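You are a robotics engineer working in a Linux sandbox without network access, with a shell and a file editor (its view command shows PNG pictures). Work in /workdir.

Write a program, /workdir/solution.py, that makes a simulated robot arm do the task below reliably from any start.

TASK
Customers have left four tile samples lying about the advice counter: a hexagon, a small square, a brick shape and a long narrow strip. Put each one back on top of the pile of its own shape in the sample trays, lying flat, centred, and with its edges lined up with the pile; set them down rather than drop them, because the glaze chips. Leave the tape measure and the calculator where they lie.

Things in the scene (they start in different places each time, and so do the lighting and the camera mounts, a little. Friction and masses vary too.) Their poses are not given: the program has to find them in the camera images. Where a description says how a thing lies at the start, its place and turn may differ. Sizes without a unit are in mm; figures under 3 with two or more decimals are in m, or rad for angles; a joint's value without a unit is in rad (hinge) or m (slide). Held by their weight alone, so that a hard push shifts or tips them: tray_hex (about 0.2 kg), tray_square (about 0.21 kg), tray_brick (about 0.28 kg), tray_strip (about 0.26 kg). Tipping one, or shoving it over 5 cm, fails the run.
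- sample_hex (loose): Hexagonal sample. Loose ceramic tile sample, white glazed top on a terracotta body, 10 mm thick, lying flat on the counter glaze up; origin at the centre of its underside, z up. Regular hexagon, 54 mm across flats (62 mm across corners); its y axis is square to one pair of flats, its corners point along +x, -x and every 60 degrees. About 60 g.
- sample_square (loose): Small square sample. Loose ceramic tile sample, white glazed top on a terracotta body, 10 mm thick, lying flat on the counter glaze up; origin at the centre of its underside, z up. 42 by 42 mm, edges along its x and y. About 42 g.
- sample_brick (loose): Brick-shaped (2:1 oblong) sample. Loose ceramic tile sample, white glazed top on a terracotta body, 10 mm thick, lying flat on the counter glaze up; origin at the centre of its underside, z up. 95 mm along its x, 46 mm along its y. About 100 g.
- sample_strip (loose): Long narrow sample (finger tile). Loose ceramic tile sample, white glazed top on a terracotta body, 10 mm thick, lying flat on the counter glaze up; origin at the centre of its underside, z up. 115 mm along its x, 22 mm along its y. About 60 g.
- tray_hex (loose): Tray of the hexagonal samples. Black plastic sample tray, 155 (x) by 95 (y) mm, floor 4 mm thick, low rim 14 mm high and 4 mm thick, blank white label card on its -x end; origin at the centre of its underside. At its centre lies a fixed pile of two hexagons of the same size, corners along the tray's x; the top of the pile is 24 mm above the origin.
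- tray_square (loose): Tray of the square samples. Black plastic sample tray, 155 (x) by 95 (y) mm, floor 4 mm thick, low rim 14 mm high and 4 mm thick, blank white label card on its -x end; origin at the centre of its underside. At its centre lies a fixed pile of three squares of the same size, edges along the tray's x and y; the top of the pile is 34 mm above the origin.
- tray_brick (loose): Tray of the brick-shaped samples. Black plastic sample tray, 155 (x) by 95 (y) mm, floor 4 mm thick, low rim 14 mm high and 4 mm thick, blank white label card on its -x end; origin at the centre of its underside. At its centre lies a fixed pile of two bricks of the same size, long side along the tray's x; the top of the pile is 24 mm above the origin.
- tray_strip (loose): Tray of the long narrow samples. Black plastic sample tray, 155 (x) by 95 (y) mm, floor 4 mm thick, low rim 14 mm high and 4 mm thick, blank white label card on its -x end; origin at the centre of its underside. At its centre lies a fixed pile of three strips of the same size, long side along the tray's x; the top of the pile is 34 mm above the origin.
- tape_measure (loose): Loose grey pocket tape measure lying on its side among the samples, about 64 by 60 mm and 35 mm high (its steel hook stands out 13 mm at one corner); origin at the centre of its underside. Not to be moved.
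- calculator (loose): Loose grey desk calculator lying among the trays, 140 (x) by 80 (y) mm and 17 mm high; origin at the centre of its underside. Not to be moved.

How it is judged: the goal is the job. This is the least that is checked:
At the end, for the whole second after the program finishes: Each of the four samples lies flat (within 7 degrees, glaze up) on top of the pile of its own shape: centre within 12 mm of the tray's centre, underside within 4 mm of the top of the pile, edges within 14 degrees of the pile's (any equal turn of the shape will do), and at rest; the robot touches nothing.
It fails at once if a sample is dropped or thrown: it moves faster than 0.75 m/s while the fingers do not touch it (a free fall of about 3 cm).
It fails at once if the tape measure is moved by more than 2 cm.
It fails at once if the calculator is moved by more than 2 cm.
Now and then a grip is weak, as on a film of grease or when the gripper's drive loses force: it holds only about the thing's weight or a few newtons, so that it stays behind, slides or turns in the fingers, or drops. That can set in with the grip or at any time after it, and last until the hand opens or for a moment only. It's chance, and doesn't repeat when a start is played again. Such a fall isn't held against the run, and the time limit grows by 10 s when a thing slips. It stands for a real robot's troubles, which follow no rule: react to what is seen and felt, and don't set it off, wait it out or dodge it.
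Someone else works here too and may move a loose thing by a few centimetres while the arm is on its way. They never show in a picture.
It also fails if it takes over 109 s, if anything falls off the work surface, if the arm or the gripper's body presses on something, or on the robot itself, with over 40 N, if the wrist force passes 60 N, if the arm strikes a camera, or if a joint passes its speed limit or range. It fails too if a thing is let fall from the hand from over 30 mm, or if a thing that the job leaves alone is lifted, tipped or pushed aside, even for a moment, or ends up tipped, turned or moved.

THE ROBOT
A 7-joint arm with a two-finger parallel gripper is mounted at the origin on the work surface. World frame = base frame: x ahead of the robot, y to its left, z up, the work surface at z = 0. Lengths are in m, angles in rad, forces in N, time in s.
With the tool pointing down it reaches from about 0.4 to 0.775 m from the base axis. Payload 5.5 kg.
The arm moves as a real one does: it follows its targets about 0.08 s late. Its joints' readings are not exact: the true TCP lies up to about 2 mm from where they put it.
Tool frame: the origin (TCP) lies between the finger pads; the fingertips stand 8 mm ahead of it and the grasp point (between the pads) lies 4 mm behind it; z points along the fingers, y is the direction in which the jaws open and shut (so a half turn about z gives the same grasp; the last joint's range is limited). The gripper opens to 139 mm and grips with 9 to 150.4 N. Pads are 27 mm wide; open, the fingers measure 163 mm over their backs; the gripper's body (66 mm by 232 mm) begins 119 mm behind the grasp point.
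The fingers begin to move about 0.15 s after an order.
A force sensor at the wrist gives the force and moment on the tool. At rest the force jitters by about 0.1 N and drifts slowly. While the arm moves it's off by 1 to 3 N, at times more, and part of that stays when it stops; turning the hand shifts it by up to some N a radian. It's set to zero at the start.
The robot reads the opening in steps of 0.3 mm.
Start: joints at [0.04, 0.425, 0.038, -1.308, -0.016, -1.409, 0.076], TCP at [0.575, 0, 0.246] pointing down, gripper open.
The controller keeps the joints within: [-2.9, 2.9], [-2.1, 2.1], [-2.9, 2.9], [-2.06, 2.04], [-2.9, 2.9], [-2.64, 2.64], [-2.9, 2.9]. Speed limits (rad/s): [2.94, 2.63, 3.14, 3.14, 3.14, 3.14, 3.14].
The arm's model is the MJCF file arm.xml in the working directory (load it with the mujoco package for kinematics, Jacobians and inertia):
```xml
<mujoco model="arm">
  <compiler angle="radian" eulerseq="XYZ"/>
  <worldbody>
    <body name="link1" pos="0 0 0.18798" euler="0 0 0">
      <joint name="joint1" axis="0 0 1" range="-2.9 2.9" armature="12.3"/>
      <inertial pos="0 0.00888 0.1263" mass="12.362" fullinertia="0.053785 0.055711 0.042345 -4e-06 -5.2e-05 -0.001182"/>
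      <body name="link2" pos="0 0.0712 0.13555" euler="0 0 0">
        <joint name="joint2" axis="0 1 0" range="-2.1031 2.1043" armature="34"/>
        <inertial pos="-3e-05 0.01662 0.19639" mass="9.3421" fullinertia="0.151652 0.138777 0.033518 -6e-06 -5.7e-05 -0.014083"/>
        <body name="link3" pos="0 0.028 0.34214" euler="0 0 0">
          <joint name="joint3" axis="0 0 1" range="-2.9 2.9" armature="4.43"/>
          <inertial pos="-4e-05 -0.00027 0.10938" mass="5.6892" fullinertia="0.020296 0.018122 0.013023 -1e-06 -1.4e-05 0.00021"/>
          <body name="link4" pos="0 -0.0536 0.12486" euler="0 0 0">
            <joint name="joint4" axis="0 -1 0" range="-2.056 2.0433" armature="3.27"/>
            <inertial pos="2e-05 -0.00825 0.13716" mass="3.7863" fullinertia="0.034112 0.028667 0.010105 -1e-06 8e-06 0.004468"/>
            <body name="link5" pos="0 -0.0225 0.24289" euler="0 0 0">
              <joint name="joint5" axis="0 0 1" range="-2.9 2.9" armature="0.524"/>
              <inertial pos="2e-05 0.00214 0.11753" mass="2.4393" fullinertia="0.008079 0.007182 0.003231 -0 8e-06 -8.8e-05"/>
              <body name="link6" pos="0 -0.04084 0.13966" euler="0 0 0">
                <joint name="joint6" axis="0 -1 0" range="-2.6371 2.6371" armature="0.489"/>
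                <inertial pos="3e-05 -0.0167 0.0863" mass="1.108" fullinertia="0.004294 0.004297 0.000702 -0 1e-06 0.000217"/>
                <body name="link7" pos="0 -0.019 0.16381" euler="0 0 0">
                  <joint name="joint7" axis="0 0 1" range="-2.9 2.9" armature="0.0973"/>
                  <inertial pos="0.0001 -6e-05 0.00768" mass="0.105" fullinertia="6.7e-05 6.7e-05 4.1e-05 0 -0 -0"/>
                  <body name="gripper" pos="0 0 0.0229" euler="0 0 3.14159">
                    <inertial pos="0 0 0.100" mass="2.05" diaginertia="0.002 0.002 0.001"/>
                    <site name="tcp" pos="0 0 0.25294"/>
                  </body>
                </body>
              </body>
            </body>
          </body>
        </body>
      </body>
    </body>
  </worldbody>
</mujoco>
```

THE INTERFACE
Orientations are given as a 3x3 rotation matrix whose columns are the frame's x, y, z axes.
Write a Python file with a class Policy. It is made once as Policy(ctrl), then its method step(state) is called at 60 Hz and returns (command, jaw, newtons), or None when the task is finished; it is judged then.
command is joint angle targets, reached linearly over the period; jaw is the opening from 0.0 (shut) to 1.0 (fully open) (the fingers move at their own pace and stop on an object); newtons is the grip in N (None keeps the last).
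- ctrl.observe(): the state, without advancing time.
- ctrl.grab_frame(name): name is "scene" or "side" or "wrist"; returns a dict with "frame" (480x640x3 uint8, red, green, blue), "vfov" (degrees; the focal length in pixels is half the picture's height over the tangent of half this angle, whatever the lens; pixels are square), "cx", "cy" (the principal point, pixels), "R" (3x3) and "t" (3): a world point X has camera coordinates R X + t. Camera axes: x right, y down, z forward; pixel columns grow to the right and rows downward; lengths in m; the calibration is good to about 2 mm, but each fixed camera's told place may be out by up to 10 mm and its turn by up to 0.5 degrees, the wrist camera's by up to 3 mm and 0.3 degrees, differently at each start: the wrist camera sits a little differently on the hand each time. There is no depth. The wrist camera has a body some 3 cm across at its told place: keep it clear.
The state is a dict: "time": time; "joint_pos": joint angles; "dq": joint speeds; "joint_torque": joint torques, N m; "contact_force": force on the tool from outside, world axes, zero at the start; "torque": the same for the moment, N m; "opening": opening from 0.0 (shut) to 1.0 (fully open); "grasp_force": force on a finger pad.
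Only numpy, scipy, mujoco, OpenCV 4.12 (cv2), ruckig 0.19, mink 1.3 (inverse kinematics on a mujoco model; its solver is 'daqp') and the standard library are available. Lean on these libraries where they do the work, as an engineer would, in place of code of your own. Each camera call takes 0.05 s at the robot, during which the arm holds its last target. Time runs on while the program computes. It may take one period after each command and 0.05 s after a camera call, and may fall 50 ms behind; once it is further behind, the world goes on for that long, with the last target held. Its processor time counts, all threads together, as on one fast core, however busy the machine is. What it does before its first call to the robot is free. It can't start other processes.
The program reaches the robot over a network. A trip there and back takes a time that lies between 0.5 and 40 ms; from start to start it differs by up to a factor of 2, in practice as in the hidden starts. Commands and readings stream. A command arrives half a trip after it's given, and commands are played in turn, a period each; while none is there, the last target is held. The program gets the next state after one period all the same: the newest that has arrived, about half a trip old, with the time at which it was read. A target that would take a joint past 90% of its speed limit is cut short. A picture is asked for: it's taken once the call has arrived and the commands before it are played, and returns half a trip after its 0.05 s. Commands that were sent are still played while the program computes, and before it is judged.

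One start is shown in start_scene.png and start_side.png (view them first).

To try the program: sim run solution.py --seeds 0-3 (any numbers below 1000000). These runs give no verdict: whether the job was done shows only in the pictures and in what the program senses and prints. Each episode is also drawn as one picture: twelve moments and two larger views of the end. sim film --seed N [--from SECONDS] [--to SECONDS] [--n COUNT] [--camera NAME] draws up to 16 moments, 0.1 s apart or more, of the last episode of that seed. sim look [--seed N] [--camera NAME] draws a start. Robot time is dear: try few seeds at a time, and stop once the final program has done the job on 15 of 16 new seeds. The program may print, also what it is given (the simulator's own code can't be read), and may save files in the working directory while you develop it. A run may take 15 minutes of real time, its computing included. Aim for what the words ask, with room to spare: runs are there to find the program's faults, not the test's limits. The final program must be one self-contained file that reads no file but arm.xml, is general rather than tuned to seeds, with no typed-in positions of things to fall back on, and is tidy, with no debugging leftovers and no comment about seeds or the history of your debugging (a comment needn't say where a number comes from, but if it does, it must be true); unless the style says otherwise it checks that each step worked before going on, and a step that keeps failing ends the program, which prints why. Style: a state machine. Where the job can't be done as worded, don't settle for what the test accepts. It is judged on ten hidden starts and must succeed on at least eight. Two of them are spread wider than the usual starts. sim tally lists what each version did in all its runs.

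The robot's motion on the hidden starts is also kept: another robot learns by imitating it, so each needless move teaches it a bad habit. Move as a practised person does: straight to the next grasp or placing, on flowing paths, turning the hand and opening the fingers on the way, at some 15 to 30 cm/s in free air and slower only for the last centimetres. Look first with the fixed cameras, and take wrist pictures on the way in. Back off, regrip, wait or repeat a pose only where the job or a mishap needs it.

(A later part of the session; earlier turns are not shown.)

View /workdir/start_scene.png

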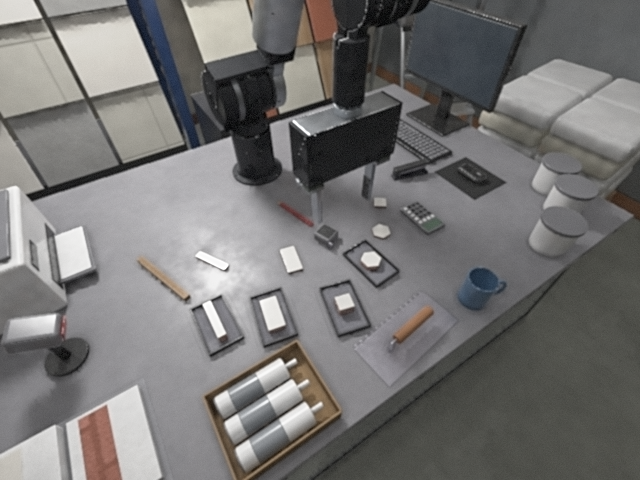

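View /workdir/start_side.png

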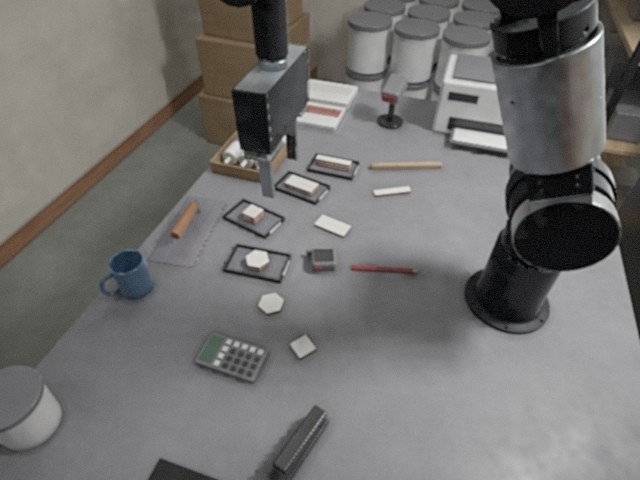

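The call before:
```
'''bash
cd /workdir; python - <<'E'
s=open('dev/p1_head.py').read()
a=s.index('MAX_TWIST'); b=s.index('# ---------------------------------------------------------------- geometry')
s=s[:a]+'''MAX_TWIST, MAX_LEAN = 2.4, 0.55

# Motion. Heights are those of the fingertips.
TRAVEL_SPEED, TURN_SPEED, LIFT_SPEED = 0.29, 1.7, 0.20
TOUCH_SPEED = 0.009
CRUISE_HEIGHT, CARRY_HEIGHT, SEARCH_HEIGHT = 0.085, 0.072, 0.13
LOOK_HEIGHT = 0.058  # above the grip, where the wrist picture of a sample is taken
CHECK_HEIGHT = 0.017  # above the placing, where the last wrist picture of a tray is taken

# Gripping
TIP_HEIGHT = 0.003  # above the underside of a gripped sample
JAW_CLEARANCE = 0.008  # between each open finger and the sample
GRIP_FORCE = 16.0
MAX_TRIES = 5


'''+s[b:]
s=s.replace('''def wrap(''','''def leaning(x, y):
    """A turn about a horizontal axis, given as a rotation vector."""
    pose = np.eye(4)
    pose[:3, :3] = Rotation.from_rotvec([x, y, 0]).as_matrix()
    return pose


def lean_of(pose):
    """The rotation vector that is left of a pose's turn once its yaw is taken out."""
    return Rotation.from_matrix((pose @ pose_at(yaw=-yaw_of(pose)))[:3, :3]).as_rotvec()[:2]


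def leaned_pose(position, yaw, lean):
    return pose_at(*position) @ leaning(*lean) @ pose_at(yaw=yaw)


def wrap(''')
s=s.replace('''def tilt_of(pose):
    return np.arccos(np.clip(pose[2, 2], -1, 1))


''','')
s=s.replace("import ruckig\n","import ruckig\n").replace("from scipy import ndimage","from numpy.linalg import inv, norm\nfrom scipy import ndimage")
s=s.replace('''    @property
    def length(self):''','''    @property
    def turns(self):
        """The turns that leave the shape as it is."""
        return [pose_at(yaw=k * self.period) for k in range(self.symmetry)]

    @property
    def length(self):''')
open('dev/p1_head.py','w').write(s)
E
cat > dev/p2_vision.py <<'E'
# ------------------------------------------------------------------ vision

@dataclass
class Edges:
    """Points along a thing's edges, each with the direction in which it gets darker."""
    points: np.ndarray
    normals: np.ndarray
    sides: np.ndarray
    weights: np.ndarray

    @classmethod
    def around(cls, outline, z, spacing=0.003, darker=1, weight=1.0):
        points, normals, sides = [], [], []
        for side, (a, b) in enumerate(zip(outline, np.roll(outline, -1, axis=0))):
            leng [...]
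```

```text
seed 1: ran (26.51 s, 0.44 s of it while the program computed)
  peaks (forces smoothed over 0.04 s; joint_speed as a share of its limit): {'wrist_N': 25.77, 'joint_speed': 0.61}
  printed:
      1.8 s  DBG sample (array([2.7, 0.8]), np.float64(-0.4), 0.97, 0.83)
      3.6 s  DBG held (array([ 0. ,  1.7, -3. ]), array([ 0., -0.])) tray (array([1.4, 0.9]), np.float64(-0.6), 0.89, 0.57)
      4.1 s  DBG held (array([-0. ,  1.7, -2.7]), array([ 0., -0.])) tray (array([-2.1, -3.1]), np.float64(1.9), 0.94, 0.01)
      4.9 s  DBG touch -0.4 17.8
      5.1 s  the strip is on its pile, 0.4 mm and 0.3 degrees off DBG 0.84
      6.8 s  DBG sample (array([-2.3, -1.2]), np.float64(-0.9), 0.95, 1.0)
     11.7 s  DBG held (array([ 1.1,  1.7, -3. ]), array([-0., -0.])) tray (array([-0.8, -3.1]), np.float64(-0.3), 0.98, 0.4)
     12.2 s  DBG held (array([ 0.7,  1.7, -3.5]), array([-0., -0.])) tray (array([0.5, 0.4]), np.float64(-0.3), 1.0, 0.33)
     13.0 s  DBG touch -0.1 11.8
     13.2 s  the hexagon is on its pile, 0.2 mm and 0.1 degrees off DBG 0.96
     14.9 s  DBG sample (array([-1.3,  0. ]), np.float64(-0.3), 0.96, 0.74)
     16.9 s  DBG held (array([-0.1,  1.7, -3. ]), array([ 0., -0.])) tray (array([-0.4, -1.8]), np.float64(-0.4), 0.99, 0.77)
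     17.5 s  DBG held (array([-0.1,  1.7, -2.4]), array([ 0., -0.])) tray (array([-0.4, -0.4]), np.float64(0.0), 1.0, 0.16)
     18.2 s  DBG touch -0.1 15.4
     18.4 s  the brick is on its pile, 0.2 mm and 0.2 degrees off DBG 0.94
     19.6 s  DBG sample (array([-0.4, -3.1]), np.float64(0.1), 0.94, 1.0)
     22.8 s  DBG held (array([ 0.7,  1.6, -3. ]), array([-0., -0.])) tray (array([0.2, 0.5]), np.float64(-0.8), 0.79, 0.64)
     23.3 s  DBG held (array([ 0.6,  1.6, -3.3]), array([-0., -0.])) tray (array([ 0.7, -1.3]), np.float64(0.4), 0.8, 0.25)
     24.1 s  DBG touch -0.5 14.2
     24.3 s  the square is on its pile, 0.6 mm and 0.8 degrees off DBG 0.60
     25.1 s  DBG final hexagon 0.98 1.00 0.80 1.00 [-1.9  2.3] [2. 3.]
     25.1 s  DBG final hexagon 0.27 1.00 0.37 1.00 [ 4.9 26.2] [ 9.1 26.7]
     25.1 s  DBG final square 0.97 0.86 0.77 1.00 [-2.6 -0. ] [-1.3  0.4]
     25.1 s  DBG final square 0.92 0.36 0.70 0.73 [-4.5  0.6] [-0.5 -0. ]
     25.1 s  DBG final brick 0.96 1.00 0.84 1.00 [-1.9  3. ] [1.4 1.9]
     25.1 s  DBG final brick 0.91 1.00 0.59 1.00 [-0.1  0.8] [0.7 1.9]
     25.1 s  DBG final strip 0.98 1.00 0.74 1.00 [-1.1  0.4] [-1.3 -0.1]
     25.1 s  DBG final strip 0.79 0.81 0.91 0.66 [-4.3 -0.9] [-0.9 -0.9]
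    data/run_1799220267832947402.pkl
seed 2: ran (24.73 s, 0.48 s of it while the program computed)
  peaks (forces smoothed over 0.04 s; joint_speed as a share of its limit): {'wrist_N': 21.07, 'joint_speed': 0.53}; upsets: ['sample_hex was moved 19 mm at 1.2 s']
  printed:
      1.8 s  DBG sample (array([16.6, -9.3]), np.float64(0.9), 0.98, 0.98)
      1.8 s  the hexagon has moved by 19 mm
      2.2 s  DBG sample (array([ 0.3, -0. ]), np.float64(-0.2), 0.97, 1.0)
      4.0 s  DBG held (array([ 0.1, -1.1, -3. ]), array([-0., -0.])) tray (array([ 1.5, -0.9]), np.float64(-1.4), 0.84, 1.0)
      4.6 s  DBG held (array([-0. , -1.1, -3.5]), array([-0., -0.])) tray (array([-0.3, -0. ]), np.float64(0.7), 1.0, 0.23)
      5.4 s  DBG touch -0.5 14.9
      5.6 s  the hexagon is on its pile, 0.5 mm and 0.4 degrees off DBG 0.70
      7.6 s  DBG sample (array([-0.5, -1.8]), np.float64(-0.7), 0.97, 1.0)
      9.8 s  DBG held (array([-0.1, -1.1, -3. ]), array([-0., -0.])) tray (array([-0.9, -2.7]), np.float64(-1.3), 0.8, 1.0)
     10.3 s  DBG held (array([-0.2, -1.2, -3.6]), array([-0., -0.])) tray (array([-0.1,  1.5]), np.float64(-0.1), 1.0, 0.27)
     11.1 s  DBG touch -0.0 13.9
     11.3 s  the square is on its pile, 0.4 mm and 0.2 degrees off DBG 0.79
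     12.8 s  DBG sample (array([-1.4, -2. ]), np.float64(-0.3), 0.98, 0.77)
     15.3 s  DBG held (array([ 0.2, -1. , -3. ]), array([ 0., -0.])) tray (array([ 1.2, -0.1]), np.float64(-0.4), 0.83, 1.0)
     15.9 s  DBG held (array([-0.1, -1. , -2.5]), array([ 0., -0.])) tray (array([-1.7,  0. ]), np.float64(-0.4), 1.0, 0.0)
     16.6 s  DBG touch -0.1 10.2
     16.9 s  the strip is on its pile, 0.2 mm and 0.5 degrees off DBG 0.80
     18.3 s  DBG sample (array([ 2.6, -2.1]), np.float64(-0.5), 0.99, 0.82)
     21.0 s  DBG held (array([-0.4, -1.1, -3. ]), array([-0., -0.])) tray (array([2.4, 0.5]), np.float64(-0.8), 0.84, 0.96)
     21.5 s  DBG held (array([-0.7, -1.1, -2.7]), array([-0., -0.])) tray (array([-2. , -0.3]), np.float64(-0.9), 1.0, 0.0)
     22.3 s  DBG touch -0.1 7.8
     22.5 s  the brick is on its pile, 0.3 mm and 0.3 degrees off DBG 0.78
     23.3 s  DBG final hexagon 0.97 1.00 0.88 1.00 [0.6 0.3] [-0.7  0.9]
     23.3 s  DBG final hexagon 0.93 1.00 0.75 0.64 [-2.7 -1.1] [ 0.1 -0.1]
     23.3 s  DBG final square 0.98 1.00 0.77 1.00 [-0.2  1.3] [-1.7 -0.5]
     23.3 s  DBG final square 0.95 1.00 0.73 1.00 [-0.5  1.5] [-0.1 -1.4]
     23.3 s  DBG final brick 0.97 0.81 0.76 0.88 [1.2 0.3] [-1.1  0.7]
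     23.3 s  DBG final brick 0.87 0.76 0.78 0.83 [1.  1.2] [-1.3 -0. ]
     23.3 s  DBG final strip 0.98 1.00 0.89 1.00 [1.3 0.6] [ 0. -0.]
     23.3 s  DBG final strip 0.96 1.00 0.49 1.00 [-0.3  0.5] [-0.6  0.3]
    data/run_1799220271835703399.pkl
seed 3: ran (28.42 s, 0.44 s of it while the program computed)
  peaks (forces smoothed over 0.04 s; joint_speed as a share of its limit): {'wrist_N': 23.77, 'joint_speed': 0.32}; upsets: ['sample_hex was moved 25 mm at 1.0 s']
  printed:
      1.8 s  DBG sample (array([-12.8,  21.6]), np.float64(-0.6), 0.9, 0.8)
      1.8 s  the hexagon has moved by 25 mm
      2.2 s  DBG sample (array([-0.1, -0.1]), np.float64(0.2), 0.9, 1.0)
      4.5 s  DBG held (array([ 0.7, -0.3, -3. ]), array([-0., -0.])) tray (array([-0.8,  0.2]), np.float64(-0.3), 0.91, 0.83)
      5.0 s  DBG held (array([ 0.6, -0.3, -3. ]), array([-0., -0.])) tray (array([0.7, 0.6]), np.float64(0.2), 1.0, 0.35)
      5.9 s  DBG touch -0.6 13.8
      6.1 s  the hexagon is on its pile, 0.4 mm and 0.2 degrees off DBG 0.67
      7.9 s  DBG sample (array([0.1, 2.7]), np.float64(-0.7), 0.97, 0.76)
     12.6 s  DBG held (array([ 0.5, -0.3, -3. ]), array([ 0., -0.])) tray (array([1.2, 0.8]), np.float64(-1.0), 0.94, 0.59)
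     13.1 s  DBG held (array([ 0.3, -0.4, -2.1]), array([ 0., -0.])) tray (array([ 0. , -1.1]), np.float64(0.3), 0.88, 0.16)
     13.8 s  DBG touch 0.1 11.6
     14.1 s  the brick is on its pile, 0.2 mm and 0.0 degrees off DBG 0.91
     15.4 s  DBG sample (array([ 2.2, -5.2]), np.float64(-0.3), 0.93, 1.0)
     18.7 s  DBG held (array([ 0.7, -0.3, -3. ]), array([ 0., -0.])) tray (array([-0.2, -2. ]), np.float64(-0.3), 0.92, 1.0)
     19.2 s  DBG held (array([ 0.7, -0.3, -2.8]), array([ 0., -0.])) tray (array([0.5, 0.7]), np.float64(0.2), 1.0, 0.29)
     20.0 s  DBG touch -0.2 11.6
     20.2 s  the square is on its pile, 0.4 mm and 0.3 degrees off DBG 0.66
     22.1 s  DBG sample (array([0. , 0.7]), np.float64(-0.6), 0.97, 0.79)
     24.7 s  DBG held (array([ 0.2, -0. , -3. ]), array([ 0., -0.])) tray (array([ 0.4, -0.4]), np.float64(-0.7), 0.91, 0.98)
     25.2 s  DBG held (array([-0. , -0.3, -2.4]), array([ 0., -0.])) tray (array([-1.2, -0.6]), np.float64(-0.0), 1.0, 0.0)
     26.0 s  DBG touch -0.4 15.4
     26.2 s  the strip is on its pile, 0.7 mm and 0.0 degrees off DBG 0.77
     27.0 s  DBG final hexagon 0.98 1.00 0.68 1.00 [-0.2  2.7] [1.7 3.3]
     27.0 s  DBG final hexagon 0.95 1.00 0.67 1.00 [0.1 0.6] [ 0.2 -3.8]
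     27.0 s  DBG final square 0.98 1.00 0.93 1.00 [0.2 0.9] [0.2 1.9]
     27.0 s  DBG final square 0.00 0.00 0.72 0.35 [0.6 0.2] [-0.  0.]
     27.0 s  DBG final brick 0.99 1.00 0.60 0.98 [0.2 0.3] [-1.9 -3.6]
     27.0 s  DBG final brick 0.75 1.00 0.65 1.00 [ 1.7 -1.1] [-0.7  3.8]
     27.0 s  DBG final strip 0.98 0.81 0.83 0.86 [2.  1.1] [ 0.7 -0.8]
     27.0 s  DBG final strip 0.97 1.00 0.69 0.94 [0.4 1.6] [-0.9  2. ]
    data/run_1799220269402562143.pkl
seed 1 drawn, picture: /workdir/pics/film_16_1.png
seed 2 drawn, picture: /workdir/pics/film_16_2.png
seed 3 drawn, picture: /workdir/pics/film_16_3.png
3 run

real	0m42.931s
user	0m0.053s
sys	0m0.005s
```

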